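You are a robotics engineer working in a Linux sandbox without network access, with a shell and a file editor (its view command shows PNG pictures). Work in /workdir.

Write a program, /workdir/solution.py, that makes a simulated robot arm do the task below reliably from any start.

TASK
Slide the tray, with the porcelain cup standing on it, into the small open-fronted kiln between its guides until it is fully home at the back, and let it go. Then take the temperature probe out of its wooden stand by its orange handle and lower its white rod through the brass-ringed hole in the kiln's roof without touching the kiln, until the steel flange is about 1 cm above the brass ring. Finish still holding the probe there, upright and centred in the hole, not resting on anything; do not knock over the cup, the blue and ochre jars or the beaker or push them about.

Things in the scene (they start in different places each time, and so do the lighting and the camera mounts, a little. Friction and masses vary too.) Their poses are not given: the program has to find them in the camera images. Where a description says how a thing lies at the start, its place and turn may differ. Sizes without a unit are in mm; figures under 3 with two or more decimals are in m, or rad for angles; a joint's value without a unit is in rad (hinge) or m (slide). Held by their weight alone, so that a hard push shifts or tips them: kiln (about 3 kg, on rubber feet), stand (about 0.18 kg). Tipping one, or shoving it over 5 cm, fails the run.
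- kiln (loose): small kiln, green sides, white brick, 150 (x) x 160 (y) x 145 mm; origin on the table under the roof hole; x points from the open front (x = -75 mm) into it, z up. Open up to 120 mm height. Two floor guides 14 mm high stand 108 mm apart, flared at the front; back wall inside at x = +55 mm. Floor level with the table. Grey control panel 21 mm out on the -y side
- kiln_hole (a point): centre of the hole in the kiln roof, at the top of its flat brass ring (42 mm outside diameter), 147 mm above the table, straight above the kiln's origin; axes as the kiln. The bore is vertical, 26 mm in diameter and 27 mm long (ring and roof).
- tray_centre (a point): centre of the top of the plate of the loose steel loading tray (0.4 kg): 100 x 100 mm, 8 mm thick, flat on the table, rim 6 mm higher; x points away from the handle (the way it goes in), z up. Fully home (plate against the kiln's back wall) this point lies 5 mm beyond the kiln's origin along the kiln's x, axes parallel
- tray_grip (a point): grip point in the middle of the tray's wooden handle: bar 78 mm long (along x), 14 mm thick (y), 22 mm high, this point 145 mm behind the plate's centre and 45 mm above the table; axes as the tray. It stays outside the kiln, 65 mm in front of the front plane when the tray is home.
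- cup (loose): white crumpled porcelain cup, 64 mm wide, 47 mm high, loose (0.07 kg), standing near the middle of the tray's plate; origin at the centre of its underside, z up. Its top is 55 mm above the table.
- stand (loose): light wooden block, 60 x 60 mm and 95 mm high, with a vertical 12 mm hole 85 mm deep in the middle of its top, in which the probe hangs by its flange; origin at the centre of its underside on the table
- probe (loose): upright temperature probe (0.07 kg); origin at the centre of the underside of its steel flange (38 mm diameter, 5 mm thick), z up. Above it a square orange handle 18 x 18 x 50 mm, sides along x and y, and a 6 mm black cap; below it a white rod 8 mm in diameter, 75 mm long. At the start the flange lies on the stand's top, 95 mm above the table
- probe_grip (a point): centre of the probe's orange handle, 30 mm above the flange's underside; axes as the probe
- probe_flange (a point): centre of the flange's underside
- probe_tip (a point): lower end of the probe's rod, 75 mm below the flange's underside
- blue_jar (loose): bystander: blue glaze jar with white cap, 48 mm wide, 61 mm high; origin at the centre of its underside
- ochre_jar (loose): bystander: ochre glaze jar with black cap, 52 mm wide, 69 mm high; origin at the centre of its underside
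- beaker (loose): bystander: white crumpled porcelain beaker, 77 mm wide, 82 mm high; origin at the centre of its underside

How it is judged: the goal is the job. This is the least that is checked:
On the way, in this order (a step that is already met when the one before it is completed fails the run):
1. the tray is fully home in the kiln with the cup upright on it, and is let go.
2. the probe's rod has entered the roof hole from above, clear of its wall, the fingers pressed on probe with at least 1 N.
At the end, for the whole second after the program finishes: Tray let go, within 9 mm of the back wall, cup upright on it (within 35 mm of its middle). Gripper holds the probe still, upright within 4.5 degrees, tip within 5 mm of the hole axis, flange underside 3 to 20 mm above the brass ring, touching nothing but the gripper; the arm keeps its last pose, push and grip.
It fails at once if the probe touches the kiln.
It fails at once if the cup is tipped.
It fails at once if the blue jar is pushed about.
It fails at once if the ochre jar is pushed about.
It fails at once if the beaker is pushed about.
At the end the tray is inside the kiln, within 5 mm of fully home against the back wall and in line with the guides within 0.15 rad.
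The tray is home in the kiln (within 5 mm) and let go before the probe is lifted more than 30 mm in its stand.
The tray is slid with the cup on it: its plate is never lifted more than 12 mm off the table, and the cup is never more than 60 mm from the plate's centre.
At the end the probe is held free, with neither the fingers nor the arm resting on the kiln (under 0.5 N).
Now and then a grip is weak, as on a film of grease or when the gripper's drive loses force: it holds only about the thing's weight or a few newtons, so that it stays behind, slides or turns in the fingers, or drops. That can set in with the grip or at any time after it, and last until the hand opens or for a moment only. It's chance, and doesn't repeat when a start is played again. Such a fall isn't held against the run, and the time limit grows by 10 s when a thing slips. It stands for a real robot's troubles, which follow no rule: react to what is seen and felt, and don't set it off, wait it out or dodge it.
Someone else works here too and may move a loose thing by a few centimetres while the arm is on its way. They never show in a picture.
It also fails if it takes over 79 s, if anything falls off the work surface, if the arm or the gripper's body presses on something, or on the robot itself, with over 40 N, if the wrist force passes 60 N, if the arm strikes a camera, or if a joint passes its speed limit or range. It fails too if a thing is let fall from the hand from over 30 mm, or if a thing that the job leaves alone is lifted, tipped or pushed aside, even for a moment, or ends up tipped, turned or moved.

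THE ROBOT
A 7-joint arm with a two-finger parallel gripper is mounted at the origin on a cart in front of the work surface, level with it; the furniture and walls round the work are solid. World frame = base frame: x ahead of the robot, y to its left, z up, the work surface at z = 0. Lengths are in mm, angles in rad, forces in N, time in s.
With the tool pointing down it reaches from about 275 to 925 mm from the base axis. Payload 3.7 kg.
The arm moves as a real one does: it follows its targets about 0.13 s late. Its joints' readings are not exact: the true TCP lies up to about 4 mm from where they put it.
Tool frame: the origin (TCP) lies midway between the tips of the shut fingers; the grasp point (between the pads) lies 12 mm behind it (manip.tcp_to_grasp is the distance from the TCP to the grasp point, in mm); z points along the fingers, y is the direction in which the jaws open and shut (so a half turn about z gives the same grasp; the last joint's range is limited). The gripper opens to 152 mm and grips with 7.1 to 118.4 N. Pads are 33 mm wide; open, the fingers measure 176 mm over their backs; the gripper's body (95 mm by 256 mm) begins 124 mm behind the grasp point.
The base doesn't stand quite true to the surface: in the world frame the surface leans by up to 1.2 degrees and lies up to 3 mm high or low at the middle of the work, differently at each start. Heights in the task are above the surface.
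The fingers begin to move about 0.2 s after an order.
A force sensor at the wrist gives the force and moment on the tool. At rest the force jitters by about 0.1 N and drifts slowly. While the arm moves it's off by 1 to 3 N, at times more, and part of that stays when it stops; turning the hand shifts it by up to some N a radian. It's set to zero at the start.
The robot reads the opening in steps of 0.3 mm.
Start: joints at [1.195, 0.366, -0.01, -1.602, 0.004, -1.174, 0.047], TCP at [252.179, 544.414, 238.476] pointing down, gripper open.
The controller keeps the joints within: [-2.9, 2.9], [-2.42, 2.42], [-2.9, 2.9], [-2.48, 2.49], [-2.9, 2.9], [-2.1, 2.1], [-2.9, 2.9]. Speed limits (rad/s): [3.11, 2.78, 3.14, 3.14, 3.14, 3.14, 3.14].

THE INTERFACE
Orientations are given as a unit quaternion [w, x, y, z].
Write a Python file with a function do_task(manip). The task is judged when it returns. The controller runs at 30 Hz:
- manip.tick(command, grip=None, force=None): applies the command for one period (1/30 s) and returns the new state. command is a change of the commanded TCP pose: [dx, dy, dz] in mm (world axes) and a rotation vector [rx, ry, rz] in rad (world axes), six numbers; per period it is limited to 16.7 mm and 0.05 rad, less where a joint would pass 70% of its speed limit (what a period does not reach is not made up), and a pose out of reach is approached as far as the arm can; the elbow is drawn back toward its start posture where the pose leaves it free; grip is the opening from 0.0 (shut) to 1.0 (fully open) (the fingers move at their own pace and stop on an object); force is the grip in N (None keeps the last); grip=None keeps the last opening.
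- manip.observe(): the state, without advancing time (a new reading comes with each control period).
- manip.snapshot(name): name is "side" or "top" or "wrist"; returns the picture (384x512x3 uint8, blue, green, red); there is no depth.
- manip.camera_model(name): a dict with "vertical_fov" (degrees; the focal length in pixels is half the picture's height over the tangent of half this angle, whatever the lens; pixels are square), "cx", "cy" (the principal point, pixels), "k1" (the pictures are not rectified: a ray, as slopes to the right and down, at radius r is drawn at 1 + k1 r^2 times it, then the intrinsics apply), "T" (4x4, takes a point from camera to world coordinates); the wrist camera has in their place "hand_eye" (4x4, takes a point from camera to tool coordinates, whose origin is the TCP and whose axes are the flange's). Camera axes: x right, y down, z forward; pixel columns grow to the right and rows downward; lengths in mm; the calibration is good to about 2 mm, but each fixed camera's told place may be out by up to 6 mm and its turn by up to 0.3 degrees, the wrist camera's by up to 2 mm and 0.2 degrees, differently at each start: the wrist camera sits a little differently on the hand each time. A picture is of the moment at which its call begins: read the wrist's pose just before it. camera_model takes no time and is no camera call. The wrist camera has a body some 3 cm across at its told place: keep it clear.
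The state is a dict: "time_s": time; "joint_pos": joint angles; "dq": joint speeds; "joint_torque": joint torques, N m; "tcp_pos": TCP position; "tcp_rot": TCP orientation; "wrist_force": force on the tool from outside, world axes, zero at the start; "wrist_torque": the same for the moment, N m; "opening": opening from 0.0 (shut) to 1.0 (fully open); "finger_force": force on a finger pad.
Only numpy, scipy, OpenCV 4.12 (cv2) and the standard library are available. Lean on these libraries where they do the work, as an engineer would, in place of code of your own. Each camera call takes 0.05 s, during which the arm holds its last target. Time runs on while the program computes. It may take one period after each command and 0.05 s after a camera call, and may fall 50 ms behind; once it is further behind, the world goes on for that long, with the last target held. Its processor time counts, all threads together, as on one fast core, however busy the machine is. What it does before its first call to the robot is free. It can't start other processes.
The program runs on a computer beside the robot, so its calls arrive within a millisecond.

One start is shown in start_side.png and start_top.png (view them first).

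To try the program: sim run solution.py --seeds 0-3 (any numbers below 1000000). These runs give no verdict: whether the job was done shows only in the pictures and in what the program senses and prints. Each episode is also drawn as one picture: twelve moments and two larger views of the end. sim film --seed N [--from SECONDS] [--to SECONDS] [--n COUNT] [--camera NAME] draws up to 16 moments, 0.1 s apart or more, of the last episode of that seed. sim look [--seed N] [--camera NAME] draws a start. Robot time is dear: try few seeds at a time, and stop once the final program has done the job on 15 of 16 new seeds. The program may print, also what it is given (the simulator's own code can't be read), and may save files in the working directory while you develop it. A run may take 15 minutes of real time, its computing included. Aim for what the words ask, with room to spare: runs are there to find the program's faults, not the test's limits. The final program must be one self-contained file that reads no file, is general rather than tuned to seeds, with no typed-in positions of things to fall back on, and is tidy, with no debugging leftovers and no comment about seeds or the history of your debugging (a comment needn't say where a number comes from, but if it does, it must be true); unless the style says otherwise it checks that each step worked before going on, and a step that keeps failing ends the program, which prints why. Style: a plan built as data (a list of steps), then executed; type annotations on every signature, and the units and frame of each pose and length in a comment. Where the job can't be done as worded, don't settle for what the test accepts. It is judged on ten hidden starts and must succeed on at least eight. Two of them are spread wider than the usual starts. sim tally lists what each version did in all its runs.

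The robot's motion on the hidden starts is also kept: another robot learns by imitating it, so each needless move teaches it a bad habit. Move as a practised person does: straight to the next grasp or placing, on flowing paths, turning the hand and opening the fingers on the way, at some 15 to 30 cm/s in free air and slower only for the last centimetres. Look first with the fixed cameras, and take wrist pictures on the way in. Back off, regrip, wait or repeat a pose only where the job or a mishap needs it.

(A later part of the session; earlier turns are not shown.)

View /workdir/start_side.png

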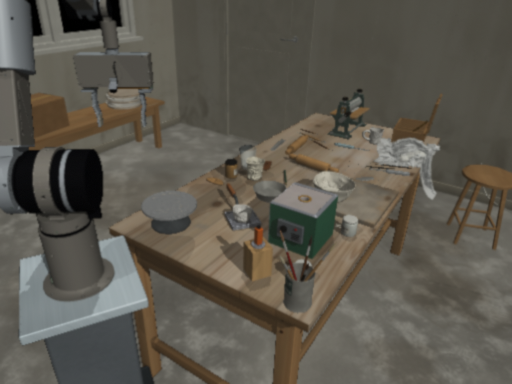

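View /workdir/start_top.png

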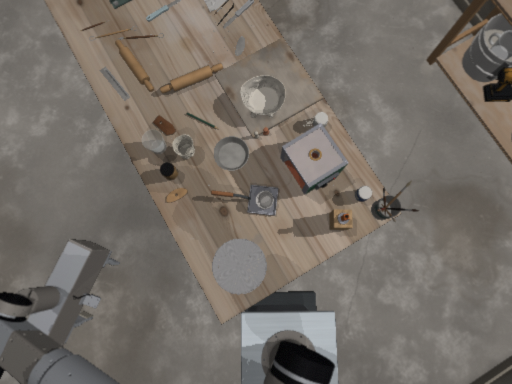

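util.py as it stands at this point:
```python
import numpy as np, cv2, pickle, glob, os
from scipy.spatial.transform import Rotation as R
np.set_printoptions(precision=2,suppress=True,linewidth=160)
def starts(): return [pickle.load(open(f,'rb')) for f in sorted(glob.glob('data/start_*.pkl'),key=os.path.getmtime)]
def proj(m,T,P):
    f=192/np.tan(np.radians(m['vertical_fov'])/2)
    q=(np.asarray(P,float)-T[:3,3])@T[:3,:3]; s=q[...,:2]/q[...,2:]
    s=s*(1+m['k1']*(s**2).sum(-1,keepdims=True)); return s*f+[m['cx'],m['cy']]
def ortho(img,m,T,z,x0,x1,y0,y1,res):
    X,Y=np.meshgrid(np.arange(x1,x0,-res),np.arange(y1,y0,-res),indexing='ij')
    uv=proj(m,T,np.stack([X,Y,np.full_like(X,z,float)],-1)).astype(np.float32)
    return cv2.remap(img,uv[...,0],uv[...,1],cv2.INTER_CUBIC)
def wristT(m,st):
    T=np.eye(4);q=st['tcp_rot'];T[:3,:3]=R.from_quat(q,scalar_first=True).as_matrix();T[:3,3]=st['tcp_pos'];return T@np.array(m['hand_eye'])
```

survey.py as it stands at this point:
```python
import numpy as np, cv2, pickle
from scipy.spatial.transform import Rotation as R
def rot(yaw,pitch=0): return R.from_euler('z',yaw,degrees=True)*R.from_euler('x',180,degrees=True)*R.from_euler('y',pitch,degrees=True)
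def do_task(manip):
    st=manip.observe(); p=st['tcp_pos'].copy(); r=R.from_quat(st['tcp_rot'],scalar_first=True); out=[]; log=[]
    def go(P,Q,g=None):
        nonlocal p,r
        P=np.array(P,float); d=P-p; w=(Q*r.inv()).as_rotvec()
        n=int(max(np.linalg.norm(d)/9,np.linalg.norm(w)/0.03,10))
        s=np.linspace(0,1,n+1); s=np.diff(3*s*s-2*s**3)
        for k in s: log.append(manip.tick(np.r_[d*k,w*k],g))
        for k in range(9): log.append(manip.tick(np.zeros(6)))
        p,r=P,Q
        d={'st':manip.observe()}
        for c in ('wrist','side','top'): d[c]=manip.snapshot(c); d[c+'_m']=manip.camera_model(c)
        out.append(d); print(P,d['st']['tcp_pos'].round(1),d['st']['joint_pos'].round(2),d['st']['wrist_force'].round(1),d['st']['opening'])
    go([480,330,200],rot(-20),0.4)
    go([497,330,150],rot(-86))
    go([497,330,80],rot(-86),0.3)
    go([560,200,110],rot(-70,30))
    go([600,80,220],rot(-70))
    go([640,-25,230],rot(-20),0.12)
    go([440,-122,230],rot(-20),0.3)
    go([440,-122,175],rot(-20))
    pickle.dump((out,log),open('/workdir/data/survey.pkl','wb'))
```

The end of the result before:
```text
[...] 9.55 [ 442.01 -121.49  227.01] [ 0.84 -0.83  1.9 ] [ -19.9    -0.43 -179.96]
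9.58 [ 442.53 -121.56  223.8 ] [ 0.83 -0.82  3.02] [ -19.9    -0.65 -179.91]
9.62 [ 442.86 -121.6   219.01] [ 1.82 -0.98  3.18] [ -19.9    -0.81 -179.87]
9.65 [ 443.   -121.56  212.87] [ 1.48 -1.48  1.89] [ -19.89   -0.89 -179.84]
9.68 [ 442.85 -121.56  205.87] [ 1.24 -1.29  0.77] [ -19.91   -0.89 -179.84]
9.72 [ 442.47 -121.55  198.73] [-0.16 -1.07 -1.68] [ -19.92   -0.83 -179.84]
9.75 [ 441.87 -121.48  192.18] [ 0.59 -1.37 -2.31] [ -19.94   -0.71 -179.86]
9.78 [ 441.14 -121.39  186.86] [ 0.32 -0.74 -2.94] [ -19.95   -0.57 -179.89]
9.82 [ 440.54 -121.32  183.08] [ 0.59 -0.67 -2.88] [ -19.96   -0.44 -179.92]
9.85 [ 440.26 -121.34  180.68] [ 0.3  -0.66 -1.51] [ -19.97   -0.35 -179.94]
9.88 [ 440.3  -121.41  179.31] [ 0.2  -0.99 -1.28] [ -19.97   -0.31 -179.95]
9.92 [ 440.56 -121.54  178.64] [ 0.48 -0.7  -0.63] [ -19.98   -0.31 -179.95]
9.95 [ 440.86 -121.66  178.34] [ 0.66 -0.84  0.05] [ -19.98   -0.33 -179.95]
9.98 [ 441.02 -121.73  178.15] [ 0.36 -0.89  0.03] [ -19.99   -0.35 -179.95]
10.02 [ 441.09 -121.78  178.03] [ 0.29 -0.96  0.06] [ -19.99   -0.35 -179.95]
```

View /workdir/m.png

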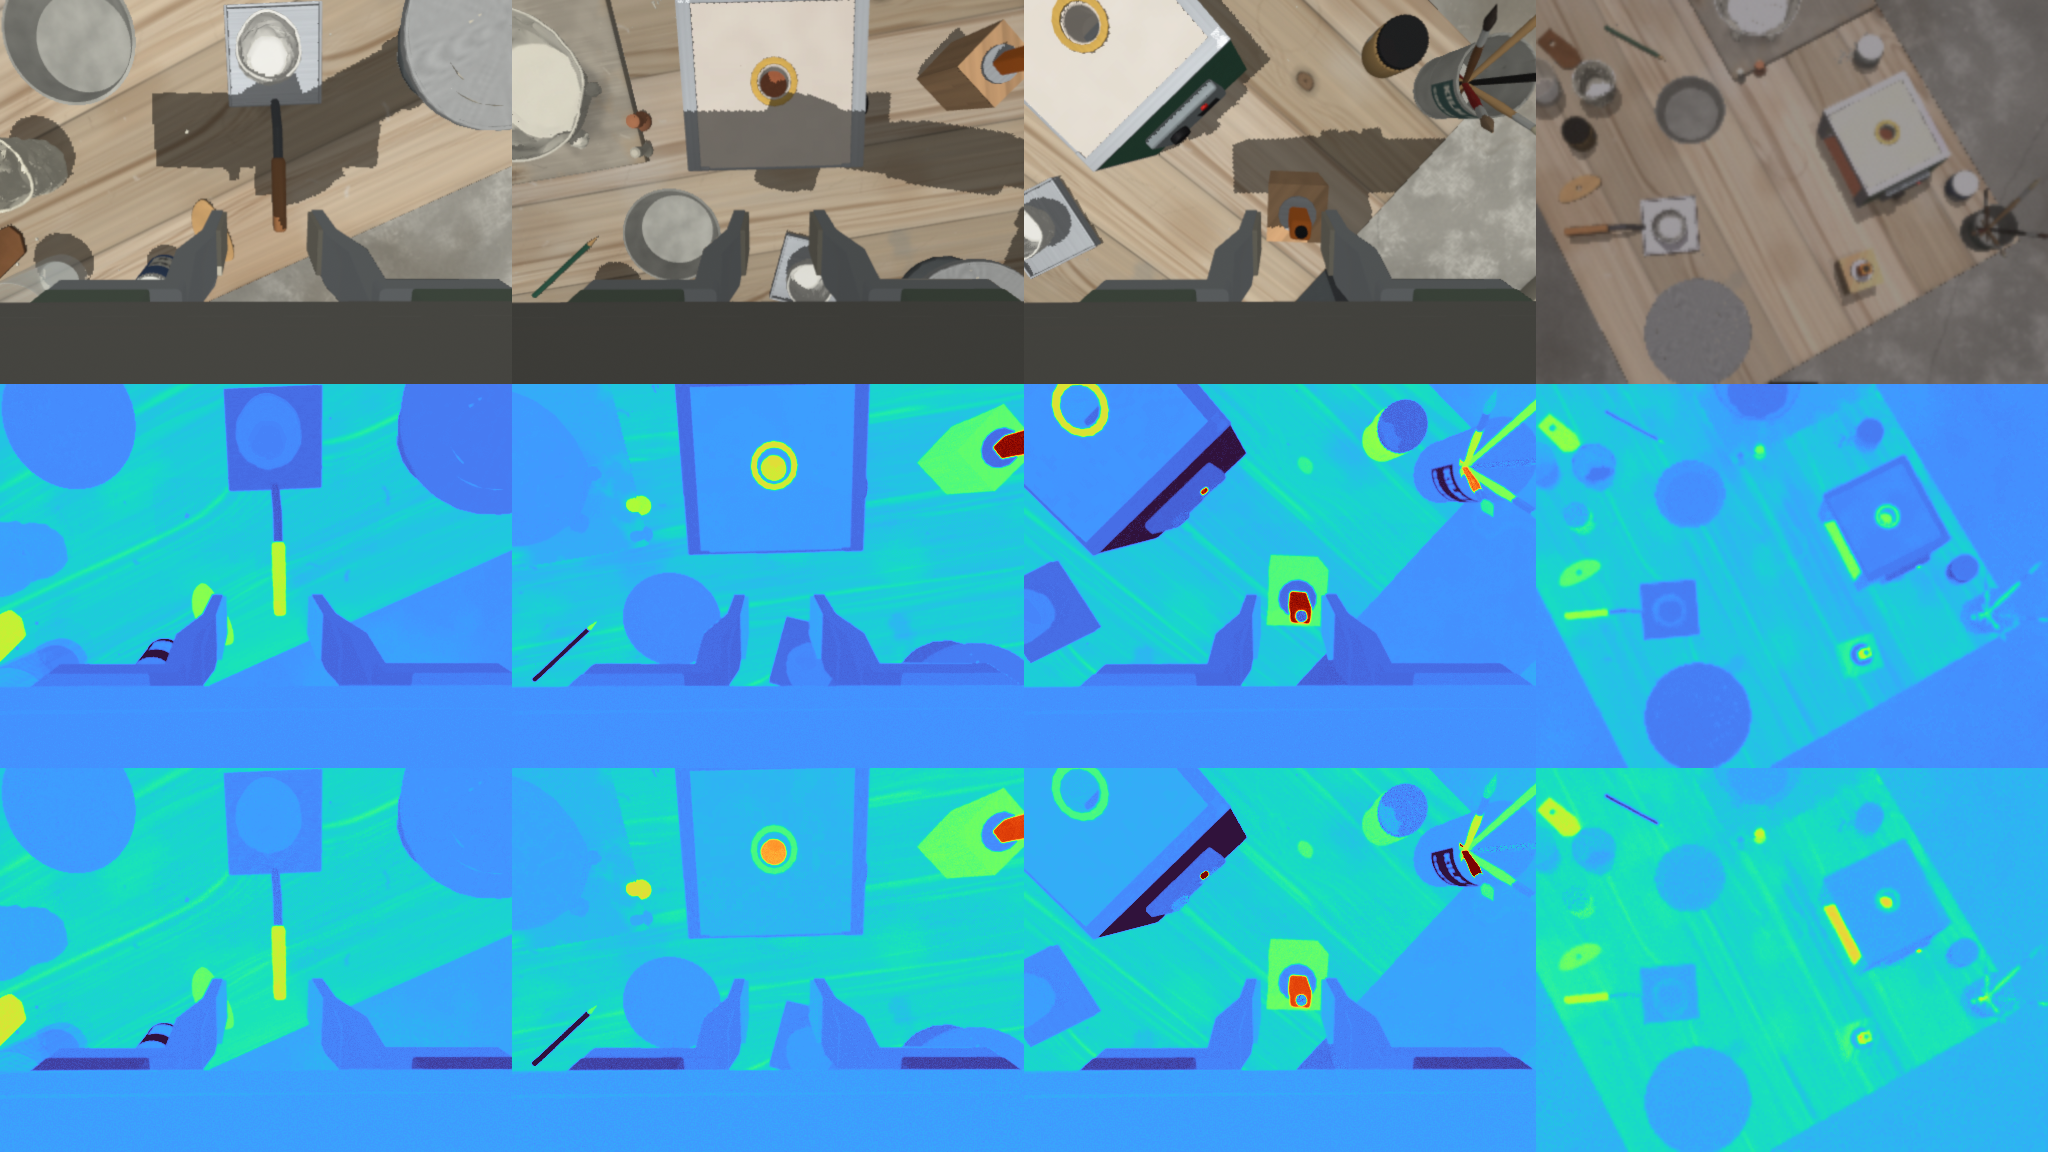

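```bash
cd /workdir; cat > p1.py <<'E'
"""Slide the tray into the kiln, then hold the temperature probe in the kiln's roof hole.

Units: lengths in mm, angles in rad, forces in N, times in s, picture places in pixels.
A Pose is a 4x4 matrix that takes points from a thing's own frame to the frame named where it is
used (the world if none is named). A Place is an upright pose, [x, y, z, yaw], in the world.
The tray's frame here has its origin on the table under the plate's centre; the kiln's and the
probe's frames are the task's.
"""
from __future__ import annotations

from dataclasses import dataclass
from itertools import product
from typing import Any, Callable, Iterator, Sequence

import cv2
import numpy as np
from scipy import ndimage
from scipy.optimize import least_squares
from scipy.spatial.transform import Rotation

cv2.setNumThreads(1)

Array = np.ndarray
Pose = np.ndarray
Place = np.ndarray


# ---------------------------------------------------------------- geometry

def pose_of(place: Sequence[float]) -> Pose:
    """The pose of a place [mm, mm, mm, rad]."""
    x, y, z, yaw = place
    c, s = np.cos(yaw), np.sin(yaw)
    return np.array([[c, -s, 0, x], [s, c, 0, y], [0, 0, 1, z], [0, 0, 0, 1.0]])


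def place_of(pose: Pose) -> Place:
    """The place [mm, mm, mm, rad] of a pose; its lean is left out."""
    return np.append(pose[:3, 3], np.arctan2(pose[1, 0], pose[0, 0]))


def moved(pose: Pose, change: Array) -> Pose:
    """A pose shifted by change[:3] (mm) and turned in place by change[3:] (rad), parent axes."""
    result = pose.copy()
    result[:3, :3] = cv2.Rodrigues(change[3:])[0] @ pose[:3, :3]
    result[:3, 3] += change[:3]
    return result


def change_between(start: Pose, end: Pose) -> Array:
    """The change [mm x 3, rad x 3, parent axes] that moves one pose to another."""
    turn = Rotation.from_matrix(end[:3, :3] @ start[:3, :3].T).as_rotvec()
    return np.append(end[:3, 3] - start[:3, 3], turn)


def apply(pose: Pose, points: Any) -> Array:
    """Points (mm) of a pose's own frame, in its parent frame."""
    return np.asarray(points, float) @ pose[:3, :3].T + pose[:3, 3]


def wrapped(angle: float, period: float = 2 * np.pi) -> float:
    """An angle (rad) brought within half a period of zero."""
    return (angle + period / 2) % period - period / 2


def box(x: Sequence[float], y: Sequence[float], z: Sequence[float]) -> Array:
    """Corners (mm) of the box with these extents."""
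    return np.array(list(product(x, y, z)), float)


def drum(radius: float, heights: Sequence[float]) -> Array:
    """Points (mm) round the z axis at each of the heights."""
    angles = np.linspace(0, 2 * np.pi, 32, endpoint=False)
    return np.array([[radius * np.cos(a), radius * np.sin(a), z] for z in heights for a in angles])


# ---------------------------------------------------------------- the things' shapes

@dataclass(frozen=True)
class Part:
    """A convex part of a thing. A thing lists its parts so that earlier ones hide later ones."""
    corners: Array      # mm, the thing's frame
    warmer: int         # +1 redder than what is round it, -1 bluer, 0 if it only hides others
    spacing: float = 4  # mm between the points taken on its outline
    keep: Callable[[Array], Array] | None = None  # which outline points (mm, own frame) count


Shape = Sequence[Part]

TRAY_GRIP = np.array([-145.0, 0, 45])  # mm, tray frame
TRAY_HOME = 5.0                        # mm, x of the tray in the kiln's frame when fully home
KILN_FRONT = -75.0                     # mm, x in the kiln's frame
HOLE_HEIGHT = 147.0                    # mm, top of the brass ring in the kiln's frame
STAND_HEIGHT = 95.0                    # mm above the table
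PROBE_GRIP = 30.0                      # mm, z in the probe's frame
PROBE_TOP = 61.0                       # mm, z in the probe's frame
ROD_LENGTH = 75.0                      # mm

TRAY_HANDLE = Part(np.vstack([box((-184, -106), (-4, 4), (36, 54)),
                              box((-181, -109), (-7, 7), (38, 52))]), +1)
TRAY_PLATE = Part(box((-50, 50), (-50, 50), (0, 14)), -1, 6)
TRAY: Shape = (TRAY_HANDLE, TRAY_PLATE)

KILN_PANEL = Part(box((-45, 45), (-101, -80), (45, 105)), 0)
KILN_BODY = Part(box((-75, 75), (-80, 80), (0, 145)), -1, 8,
                 lambda p: (p[:, 0] > -74) | (p[:, 2] > 1))
KILN_LINTEL = Part(box((-75, -60), (-50, 50), (145,)), -1, 8, lambda p: p[:, 0] < -74.9)
KILN: Shape = (Part(drum(21, (HOLE_HEIGHT,)), +1), KILN_PANEL, KILN_BODY, KILN_LINTEL)

PROBE_CAP = Part(drum(6, (55, PROBE_TOP)), -1, 3)
PROBE_HANDLE = Part(box((-9, 9), (-9, 9), (5, 55)), +1, 2)
PROBE_FLANGE = Part(drum(19, (0, 5)), -1, 3)
PROBE: Shape = (PROBE_CAP, PROBE_HANDLE, PROBE_FLANGE)
STAND: Shape = (Part(drum(19, (5, PROBE_TOP)), 0),
                Part(box((-30, 30), (-30, 30), (-STAND_HEIGHT, 0)), +1, 6))  # probe frame


# ---------------------------------------------------------------- vision

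def warmth(bgr: Array) -> Array:
    """Red against blue, from -1 to 1; a shadow hardly changes it."""
    return (bgr[..., 2] - bgr[..., 0]) / (bgr[..., 2] + bgr[..., 0] + 6)


class View:
    """A picture and the camera that took it."""

    def __init__(self, picture: Array, model: dict[str, Any], pose: Pose) -> None:
        """pose: the camera's pose in the world."""
        self.bgr = picture.astype(np.float32)
        self.warmth = warmth(self.bgr)
        self.pose = pose
        focal = picture.shape[0] / 2 / np.tan(np.radians(model["vertical_fov"]) / 2)
        self.matrix = np.array([[focal, 0, model["cx"]], [0, focal, model["cy"]], [0, 0, 1]])
        self.lens = np.array([model["k1"], 0, 0, 0])
        self.clear = np.zeros(picture.shape[:2], np.uint8)  # 1 where the picture may be used
        self.clear[3:-3, 3:-3] = 1

    def project(self, points: Array) -> Array:
        """Pixels of world points (mm)."""
        local = (points - self.pose[:3, 3]) @ self.pose[:3, :3]
        zero = np.zeros(3)
        return cv2.projectPoints(local, zero, zero, self.matrix, self.lens)[0].reshape(-1, 2)

    def unproject(self, pixel: Sequence[float], height: float) -> Array:
        """The world point (mm) that a pixel shows at a height (mm)."""
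        slopes = cv2.undistortPoints(np.array([[pixel]], float), self.matrix, self.lens).ravel()
        ray = self.pose[:3, :3] @ np.append(slopes, 1)
        return self.pose[:3, 3] + ray * (height - self.pose[2, 3]) / ray[2]

    def hide(self, points: Array) -> None:
        """Leave out the pixels covered by the convex body with these world corners (mm)."""
        hull = cv2.convexHull(np.round(self.project(points)).astype(np.int32))
        cv2.fillConvexPoly(self.clear, hull, 0)

    def shows(self, pixels: Array) -> Array:
        """Whether each pixel may be used."""
        return look_up(self.clear, pixels, cv2.INTER_NEAREST).ravel() > 0


def look_up(image: Array, pixels: Array, mode: int = cv2.INTER_LINEAR) -> Array:
    """An image's values at a list or a table of pixels; zero outside it."""
    table = pixels if pixels.ndim == 3 else pixels[:, None]
    return cv2.remap(image, table.astype(np.float32), None, mode)


@dataclass
class Outline:
    """Points of a thing's outline in one view."""
    points: Array   # mm, the thing's frame
    pixels: Array
    normals: Array  # unit vectors in the picture, from the redder side to the bluer

    def only(self, chosen: Array) -> Outline:
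        return Outline(self.points[chosen], self.pixels[chosen], self.normals[chosen])


def outline(shape: Shape, pose: Pose, view: View) -> Outline:
    """The outline that a thing at a world pose would have in a view."""
    found, in_front = [], []
    for part in shape:
        corners = view.project(apply(pose, part.corners))
        hull = cv2.convexHull(corners.astype(np.float32), returnPoints=False).ravel()
        after = np.roll(hull, -1)
        side = corners[after] - corners[hull]
        outward = side[:, ::-1] * [1, -1] / (np.linalg.norm(side, axis=1, keepdims=True) + 1e-9)
        if part.warmer:
            edges = part.corners[after] - part.corners[hull]
            ends = np.append(0, np.cumsum(np.linalg.norm(edges, axis=1)))
            along = np.interp(np.arange(part.spacing / 2, ends[-1], part.spacing),
                              ends, np.arange(len(ends)))
            index = along.astype(int)
            points = part.corners[hull[index]] + edges[index] * (along - index)[:, None]
            pixels = view.project(apply(pose, points))
            chosen = part.keep(points) if part.keep else np.ones(len(points), bool)
            for start, normal, inset in in_front:
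                chosen &= (pixels @ normal.T - (start * normal).sum(1)).max(1) > inset
            found.append((points[chosen], pixels[chosen], outward[index[chosen]] * part.warmer))
        if part.keep is None:
            in_front.append((corners[hull], outward, 1.5))
    return Outline(*(np.vstack(column) for column in zip(*found)))


def find_edges(view: View, line: Outline, reach: float) -> tuple[Array, Array]:
    """How far (pixels, within reach) along each normal the colour edge lies, and if there is one."""
    steps = np.arange(-reach - 2, reach + 2.1, 0.5)
    rays = line.pixels[:, None] + steps[:, None] * line.normals[:, None]
    beside = line.normals[:, None, ::-1] * [0.7, -0.7]
    colours = (look_up(view.bgr, rays + beside) + look_up(view.bgr, rays - beside)) / 2
    warm = warmth(colours)
    fall = warm[:, 2:-6] - warm[:, 6:-2]
    best = np.argmax(np.minimum(fall, 0.1 + fall / 4) / (1 + (steps[4:-4] / reach) ** 2), axis=1)
    rows, window = np.arange(len(best))[:, None], best[:, None] + np.arange(9)
    warm, light = warm[rows, window], colours[rows, window][..., ::2].sum(-1) + 6
    # A blurred edge takes its hue from the brighter side, so the two sides are unmixed.
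    red = np.maximum(warm - warm[:, -1:], 0) * light[:, -1:]
    blue = np.maximum(warm[:, :1] - warm, 0) * light[:, :1]
    offsets = steps[best] + np.trapezoid(red / (red + blue + 1e-6), dx=0.5, axis=1)
    return offsets, warm[:, 0] - warm[:, -1] > 0.04


@dataclass
class Fit:
    """Where a thing is seen."""
    pose: Pose      # world
    matched: int    # outline points that lie on an edge of the picture
    share: float    # their share of the outline points in view


def fit(shape: Shape, guess: Pose, views: Sequence[View], leeway: Sequence[float],
        reaches: Sequence[float] = (5, 2)) -> Fit:
    """Lay a thing's outline on the pictures' edges, starting from a world pose.

    leeway: the guess's likely error along (mm) and about (rad) the thing's own axes; 0 fixes one.
    reaches: how far (pixels) the edges are looked for in each round.
    """
    scale = np.eye(6)[:, np.nonzero(leeway)[0]] * np.array(leeway, float)[:, None]
    sights: list[tuple[View, Outline]] = []

    def pose_at(amounts: Array) -> Pose:
        return guess @ moved(np.eye(4), scale @ amounts)

    def misses(amounts: Array) -> Array:
        pose = pose_at(amounts)
        return np.concatenate(
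            [((view.project(apply(pose, line.points)) - line.pixels) * line.normals).sum(1)
             for view, line in sights] + [amounts])

    amounts, in_view = np.zeros(scale.shape[1]), 0
    for reach in reaches:
        sights, in_view = [], 0
        for view in views:
            line = outline(shape, pose_at(amounts), view)
            line = line.only(view.shows(line.pixels))
            if len(line.pixels):
                offsets, found = find_edges(view, line, reach)
                line.pixels += line.normals * offsets[:, None]
                in_view += len(found)
                sights += [(view, line.only(found))] if found.any() else []
        if not sights:
            return Fit(guess, 0, 0.0)
        amounts = least_squares(misses, amounts, loss="cauchy", f_scale=reach / 4, max_nfev=6).x
    matched = int((np.abs(misses(amounts)[:-len(amounts)]) < 1).sum())
    return Fit(pose_at(amounts), matched, matched / in_view)


def search(shape: Shape, near: Place, views: Sequence[View], radius: float,
           turns: Sequence[float]) -> tuple[Pose, float]:
    """The best-matching world pose within a radius (mm) of a place and turns (rad); its score."""
    grid = np.arange(-radius, radius + 1, 4.0)
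    shifts = np.array(np.meshgrid(grid, grid)).reshape(2, -1)
    scores = np.zeros((len(turns), shifts.shape[1]))
    for view, (row, turn) in product(views, enumerate(turns)):
        pose = pose_of(near + [0, 0, 0, turn])
        line = outline(shape, pose, view).only(np.s_[::2])
        points = apply(pose, line.points)
        slopes = np.stack([view.project(points + step) - line.pixels for step in np.eye(3)[:2]], 1)
        pixels = (line.pixels[:, None] + shifts.T @ slopes).astype(np.float32)
        gap = (line.normals * max(1.5, 3 * np.abs(slopes).max()))[:, None].astype(np.float32)
        fall = look_up(view.warmth, pixels - gap) - look_up(view.warmth, pixels + gap)
        clear = look_up(view.clear, pixels, cv2.INTER_NEAREST)
        scores[row] += (np.clip(fall, -0.1, 0.2) * clear).mean(0)
    row, column = np.unravel_index(np.argmax(scores), scores.shape)
    return pose_of(near + [*shifts[:, column], 0, turns[row]]), float(scores[row, column])
E
cat > viz.py <<'E'
from util import *
def overlay(M,view,items,scale=4,crop=None,pad=20):
    ls=[M.outline(s,p,view) for s,p in items]
    allp=np.vstack([l.pixels for l in ls]); c=np.clip(allp,0,[511,383]); c=(c.min(0)+c.max(0))/2
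    w=crop or 120; x0,y0=int(c[0]-w/2),int(c[1]-w/2)
    im=cv2.warpAffine(np.clip(view.bgr*(0.6+0.4*view.clear[...,None])*1.2,0,255).astype(np.uint8),np.array([[scale,0,-x0*scale],[0,scale,-y0*scale]],float),(int(w*scale),int(w*scale)),flags=cv2.INTER_CUBIC)
    for l in ls:
        for p,ok in zip(l.pixels,view.shows(l.pixels)):
            cv2.circle(im,tuple(np.round((p-[x0,y0])*scale).astype(int).tolist()),1,(0,255,0) if ok else (0,0,255),-1)
    return im
def sheet(ims,n,name='m.png'):
    h,w=ims[0].shape[:2]; ims=[cv2.resize(i,(w,h)) for i in ims]
    while len(ims)%n: ims.append(ims[0]*0)
    cv2.imwrite(name,np.vstack([np.hstack(ims[i:i+n]) for i in range(0,len(ims),n)]))
E
cat > t1.py <<'E'
from viz import *
import p1 as M, time
o,l=pickle.load(open('data/survey.pkl','rb'))
W=[M.View(d['wrist'],d['wrist_m'],wristT(d['wrist_m'],d['st'])) for d in o]
for w in W: w.clear[277:]=0
F={c:M.View(o[0][c],o[0][c+'_m'],o[0][c+'_m']['T']) for c in('top','side')}
ims=[]
def run(name,shape,near,v,turns,crop,lee=(20,20,8,0,0,.2)):
    t=time.process_time();p,s=M.search(shape,np.array(near,float),[v],40,turns);t1=time.process_time()
    f=M.fit(shape,p,[v],lee);t2=time.process_time();q=M.place_of(f.pose);q[3]*=57.3
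    print(name,q,f.matched,round(f.share,2),round(s,3),'ms %.0f %.0f'%((t1-t)*1e3,(t2-t1)*1e3));ims.append(overlay(M,v,[(shape,f.pose)],480/crop,crop))
T=np.arange(-.3,.31,.1)
for i in (0,1,2): run('tray',M.TRAY,[507,188,0,-1.5],W[i],T,280)
for c in F: run('tray'+c,M.TRAY,[507,188,0,-1.5],F[c],T,90,(20,20,0,0,0,.2))
for i in (3,4,5,6): run('kiln',M.KILN,[645,-25,0,-1.22],W[i],T,280)
for c in F: run('kiln'+c,M.KILN,[645,-25,0,-1.22],F[c],T,90,(20,20,0,0,0,.2))
for i in (6,7): run('probe',M.PROBE,[440,-122,95,-.4],W[i],T*2,70);run('stand',M.STAND,[440,-122,95,-.4],W[i],T*2,100)
for c in F: run('stand'+c,M.PROBE+M.STAND[1:],[440,-122,95,-.4],F[c],T*2,70,(20,20,0,0,0,.2))
sheet(ims[:11],4);sheet(ims[11:],3,'m2.png')
E
OMP_NUM_THREADS=1 python3 t1.py
```

View /workdir/m.png

View /workdir/m2.png

```text
tray [496.81 183.39   1.31 -83.72] 111 0.89 0.113 ms 38 37
tray [497.8  185.9    4.32 -83.77] 106 0.91 0.115 ms 35 30
tray [498.11 186.14   5.29 -83.71] 90 0.9 0.121 ms 34 32
traytop [506.09 187.8    0.   -84.2 ] 71 0.58 0.07 ms 30 22
trayside [499.49 192.04   0.   -84.44] 102 0.83 0.129 ms 32 27
kiln [643.23  -3.13   1.94 -52.76] 36 0.67 0.047 ms 40 26
kiln [636.58 -25.08  10.5  -68.5 ] 73 0.82 0.109 ms 37 32
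kiln [638.23 -27.57  12.96 -68.48] 74 0.73 0.105 ms 34 27
kiln [634.4  -28.19   9.3  -69.35] 67 0.65 0.108 ms 43 31
kilntop [645.92 -27.22   0.   -67.69] 113 0.9 0.136 ms 37 30
kilnside [637.87 -25.41   0.   -68.08] 127 0.79 0.135 ms 44 29
probe [ 425.05 -126.61   88.01  -16.62] 111 0.83 0.171 ms 37 31
stand [ 426.6  -126.44   95.48  -21.98] 65 1.0 0.142 ms 21 27
probe [ 425.78 -126.68   91.66  -17.38] 113 0.85 0.173 ms 41 30
stand [ 426.76 -126.44   95.52  -22.13] 58 0.91 0.136 ms 21 24
standtop [ 435.72 -127.61   95.    -22.75] 160 0.84 0.153 ms 60 39
standside [ 429.59 -126.83   95.    -24.92] 165 0.91 0.158 ms 56 36
```

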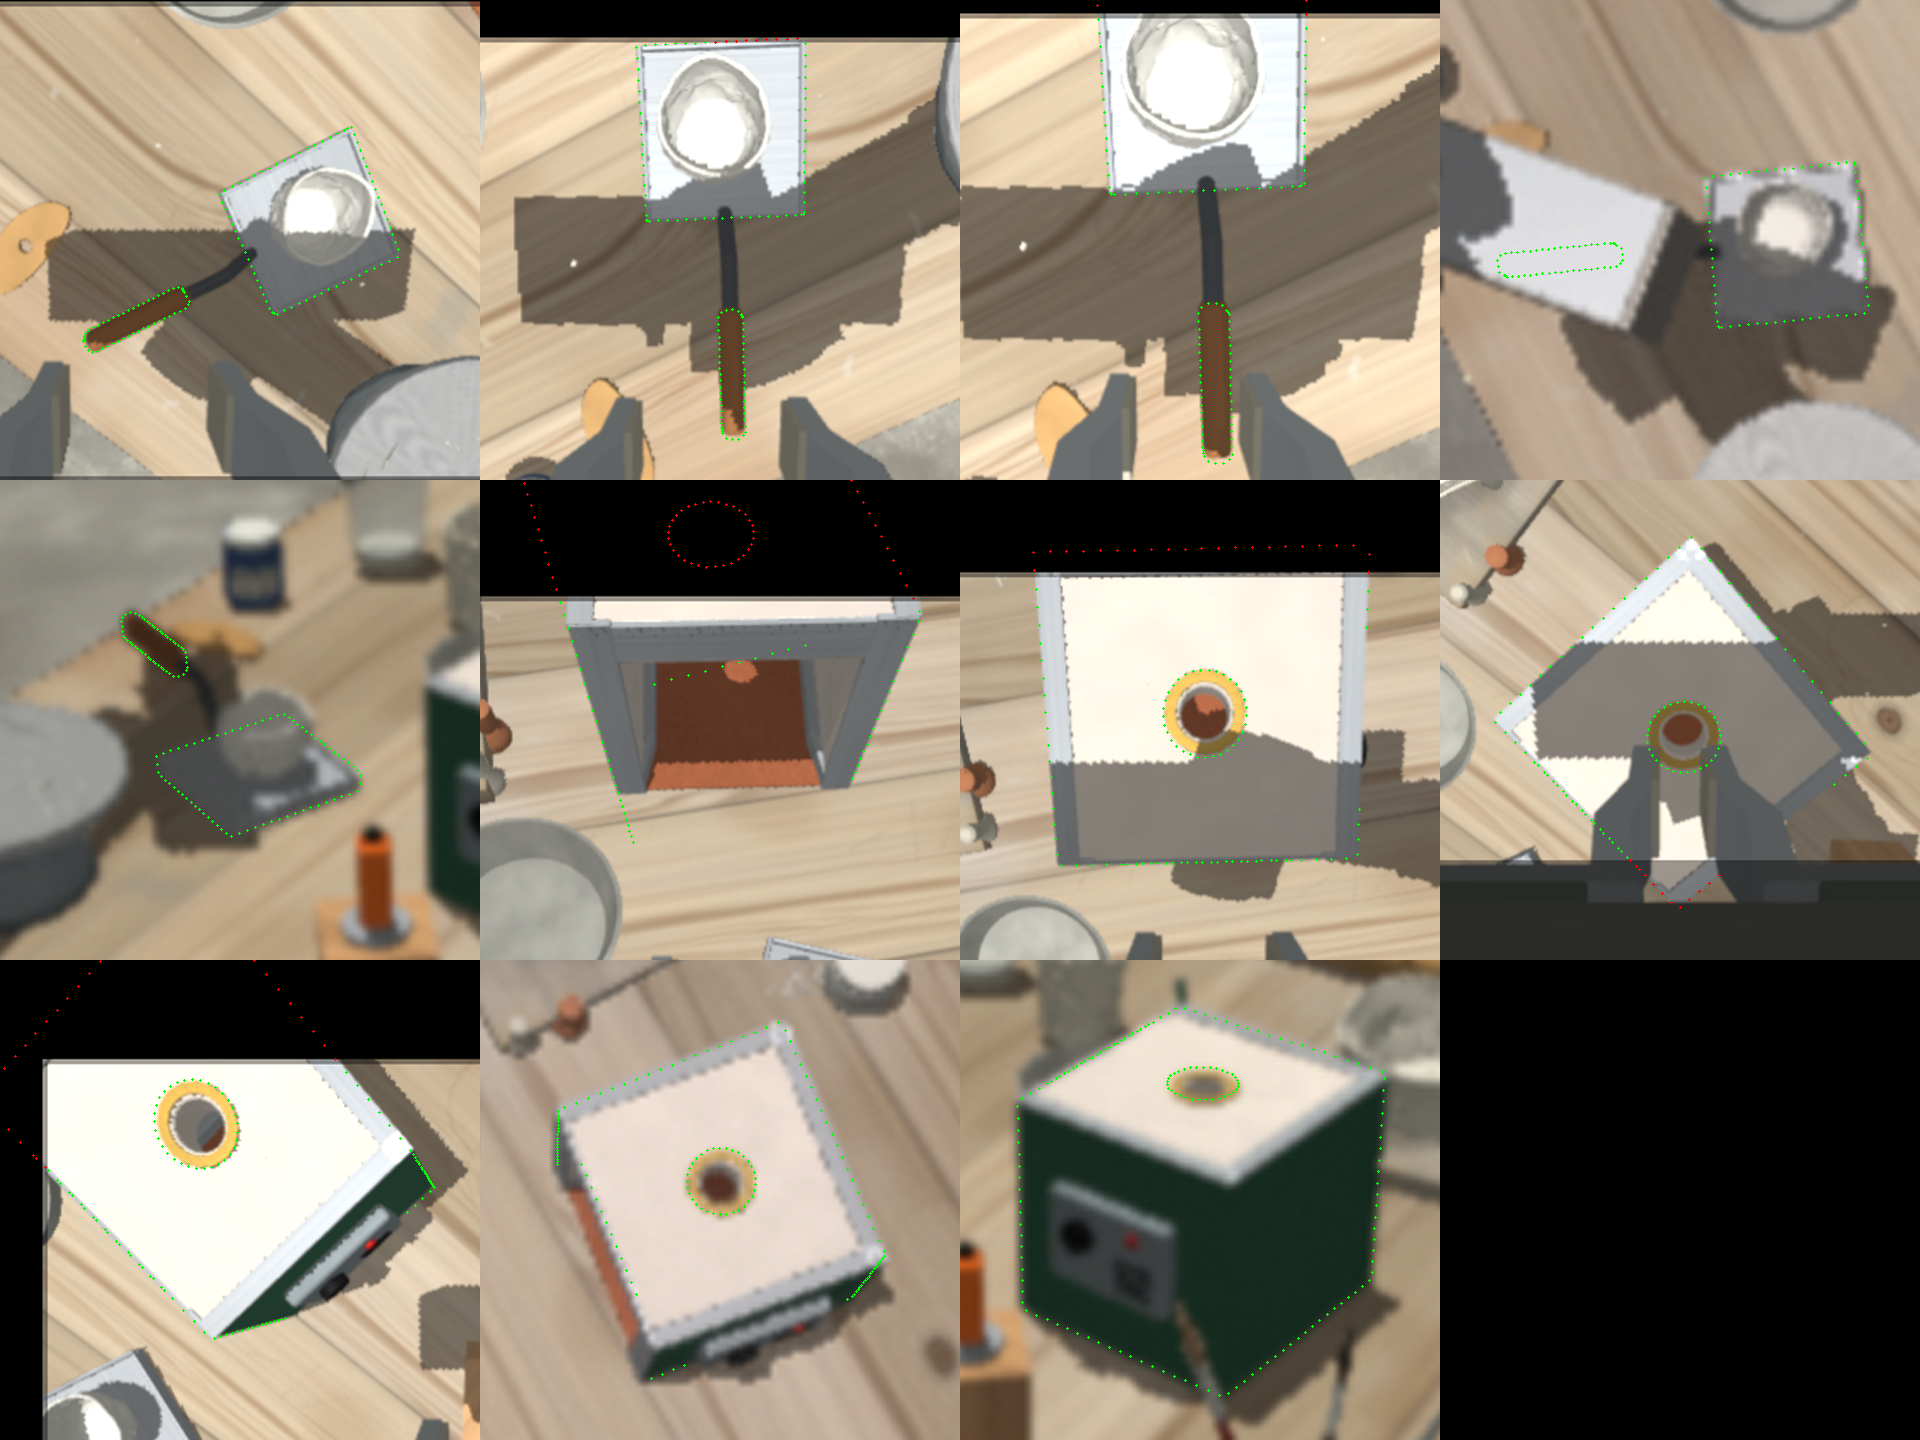

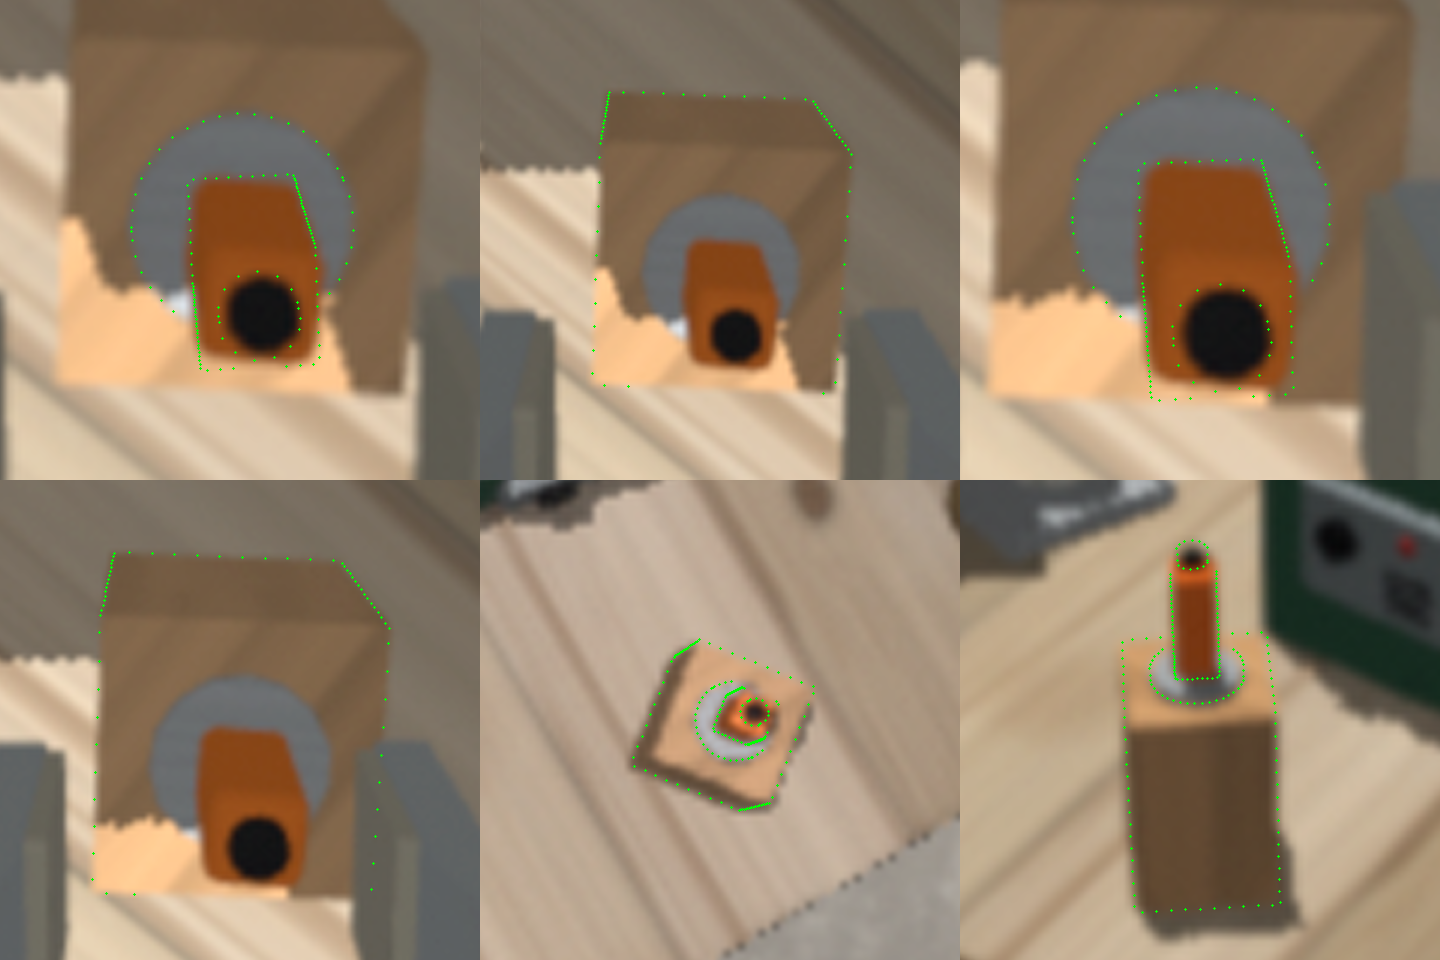

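```bash
cd /workdir; python3 - <<'E'
s=open('p1.py').read()
s=s.replace('''        local = (points - self.pose[:3, 3]) @ self.pose[:3, :3]
        zero = np.zeros(3)
        return cv2.projectPoints(local, zero, zero, self.matrix, self.lens)[0].reshape(-1, 2)
''','''        local = (points - self.pose[:3, 3]) @ self.pose[:3, :3]
        slopes = local[:, :2] / np.maximum(local[:, 2:], 1)
        stretch = 1 + self.lens[0] * np.minimum((slopes ** 2).sum(1, keepdims=True), 4)
        return slopes * stretch * self.matrix[0, 0] + self.matrix[:2, 2]
''')
s=s.replace('''    spacing: float = 4  # mm between the points taken on its outline
''','''    spacing: float = 4  # mm between the points taken on its outline, as seen from the camera
''')
s=s.replace('''        corners = view.project(apply(pose, part.corners))
''','''        world = apply(pose, part.corners)
        corners = view.project(world)
''')
s=s.replace('''            ends = np.append(0, np.cumsum(np.linalg.norm(edges, axis=1)))
''','''            mm_per_pixel = np.linalg.norm(world[0] - view.pose[:3, 3]) / view.matrix[0, 0]
            ends = np.append(0, np.cumsum(np.linalg.norm(side, axis=1))) * mm_per_pixel
''')
s=s.replace('''        amounts = least_squares(misses, amounts, loss="cauchy", f_scale=reach / 4, max_nfev=6).x
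''','''        now = misses(amounts)
        slopes = np.stack([misses(amounts + d) - now for d in np.eye(len(amounts)) / 100], 1) * 100
        amounts += least_squares(lambda step: now + slopes @ step, 0 * amounts, lambda _: slopes.copy(),
                                 loss="cauchy", f_scale=reach / 4, max_nfev=8).x
''')
open('p1.py','w').write(s)
E
cat > t2.py <<'E'
from viz import *
import p1 as M, time
from p1 import *
from scipy.optimize import least_squares
o,l=pickle.load(open('data/survey.pkl','rb'))
W=[M.View(d['wrist'],d['wrist_m'],wristT(d['wrist_m'],d['st'])) for d in o]
for w in W: w.clear[208:,150:370]=0;w.clear[277:]=0
ring=(Part(drum(21,(147,)),1,2),)
rays=[]
for i in (4,5,6,7):
  f=fit(ring,pose_of([637,-27,3,0]),[W[i]],(10,10,20,0,0,0),(8,3,2));print(i,place_of(f.pose),f.share)
f=fit(ring,pose_of([637,-27,3,0]),[W[i] for i in (4,5,6,7)],(10,10,20,0,0,0),(8,3,2));print(place_of(f.pose),f.share)
K=place_of(f.pose);K[3]=np.radians(-68.5)
# edge residuals per side, mm
def sides(shape,pose,v,key):
  L=outline(shape,pose,v);L=L.only(v.shows(L.pixels));off,ok=find_edges(v,L,6)
  mm=np.linalg.norm(apply(pose,L.points)-v.pose[:3,3],axis=1)/v.matrix[0,0]
  d={}
  for p,a,b,m in zip(L.points,off,ok,mm):
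    if b:d.setdefault(key(p),[]).append(a*m)
  print({k:(round(float(np.median(x)),1),len(x)) for k,x in d.items() if len(x)>2})
key=lambda p:''.join(n for n,c in(('F',p[0]<-74.9),('B',p[0]>74.9),('L',p[1]>79.9),('R',p[1]<-79.9),('t',p[2]>144.9),('b',p[2]<.1)) if c)
for i in (3,4,5,6,7): sides((Part(box((-75,75),(-80,80),(0,145)),-1,4),),pose_of(K),W[i],key)
for w in W: w.clear[208:277]=1
im=[]
T=W[3]
# front face and floor rectified
for (A,B,org) in (([0,-1,0],[0,0,-1],[-75,100,160]),([0,-1,0],[-1,0,0],[20,100,0]),([0,-1,0],[-1,0,0],[20,100,14])):
  u,v=np.meshgrid(np.arange(0,200,.3),np.arange(0,180,.3));P=np.array(org)+u[...,None]*A+v[...,None]*B
  x=look_up(T.bgr,T.project(apply(pose_of(K),P.reshape(-1,3))).reshape(*u.shape,2))
  x=np.clip(x*1.7,0,255).astype(np.uint8)
  for g in range(0,200,20): cv2.line(x,(int(g/.3),0),(int(g/.3),600),(0,255,0));cv2.line(x,(0,int(g/.3)),(700,int(g/.3)),(0,255,0))
  im.append(x)
for T,(A,B,org) in ((W[6],([1,0,0],[0,0,-1],[-100,-92,160])),(M.View(o[0]['side'],o[0]['side_m'],o[0]['side_m']['T']),([1,0,0],[0,0,-1],[-100,-92,160]))):
  P=np.array(org)+u[...,None]*A+v[...,None]*B
  x=look_up(T.bgr,T.project(apply(pose_of(K),P.reshape(-1,3))).reshape(*u.shape,2))
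  x=np.clip(x*1.7,0,255).astype(np.uint8)
  for g in range(0,200,20): cv2.line(x,(int(g/.3),0),(int(g/.3),600),(0,255,0));cv2.line(x,(0,int(g/.3)),(700,int(g/.3)),(0,255,0))
  im.append(x)
sheet(im,3)
f=fit(TRAY,pose_of([497,186,3,-1.46]),W[:3],(10,10,20,0,0,.1));print(place_of(f.pose),f.share)
for i in (0,1,2):
  sides((TRAY_PLATE,),f.pose,W[i],lambda p:''.join(n for n,c in(('F',p[0]<-49.9),('B',p[0]>49.9),('L',p[1]>49.9),('R',p[1]<-49.9)) if c))
  sides((TRAY_HANDLE,),f.pose,W[i],lambda p:''.join(n for n,c in(('F',p[0]<-182),('B',p[0]>-108),('L',p[1]>5),('R',p[1]<-5)) if c))
E
OMP_NUM_THREADS=1 python3 t2.py
```

View /workdir/m.png

```text
4 [637.08 -27.33  -3.06   0.  ] 1.0
5 [635.2  -26.94  -3.63   0.  ] 1.0
6 [637.86 -25.16  -1.43   0.  ] 1.0
7 [637.31 -26.1    1.27   0.  ] 1.0
[636.74 -26.64   2.39   0.  ] 0.9961538461538462
{'FR': (-0.3, 34), 'Fb': (-0.0, 14), 'FL': (-2.5, 32), 'Lt': (-4.2, 5), 'Rt': (-3.1, 4)}
{'Rt': (-2.2, 57), 'Ft': (-2.7, 59), 'Lt': (-2.6, 59)}
{'Rt': (-2.7, 3), 'Ft': (-2.9, 6), 'Lt': (-1.5, 58), 'Bt': (-2.5, 61)}
{'Rb': (-5.2, 38), 'FR': (-1.5, 18), 'Ft': (-3.7, 48), 'Bt': (-1.8, 25), 'BR': (0.1, 10)}
{'Rb': (-4.7, 41), 'FR': (-1.6, 22), 'Ft': (-3.7, 34), 'Bt': (-1.9, 17), 'BR': (-0.2, 12)}
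[497.9  185.82   6.29  -1.46] 0.8892215568862275
{'R': (-0.2, 19), 'F': (1.2, 17), 'L': (0.8, 19), 'B': (-0.4, 18)}
{'R': (0.1, 19), 'F': (-4.8, 4), 'L': (-0.9, 19), 'B': (4.3, 3)}
{'R': (0.2, 19), 'F': (-0.4, 16), 'L': (0.1, 20), 'B': (1.0, 4)}
{'F': (-3.4, 3), 'L': (-0.2, 20), 'B': (1.4, 3), 'R': (-0.3, 20)}
{'R': (0.4, 16), 'F': (-0.6, 16), 'L': (-0.1, 17)}
{'F': (-3.3, 3), 'L': (-0.1, 21), 'B': (0.6, 3), 'R': (-0.3, 20)}
```

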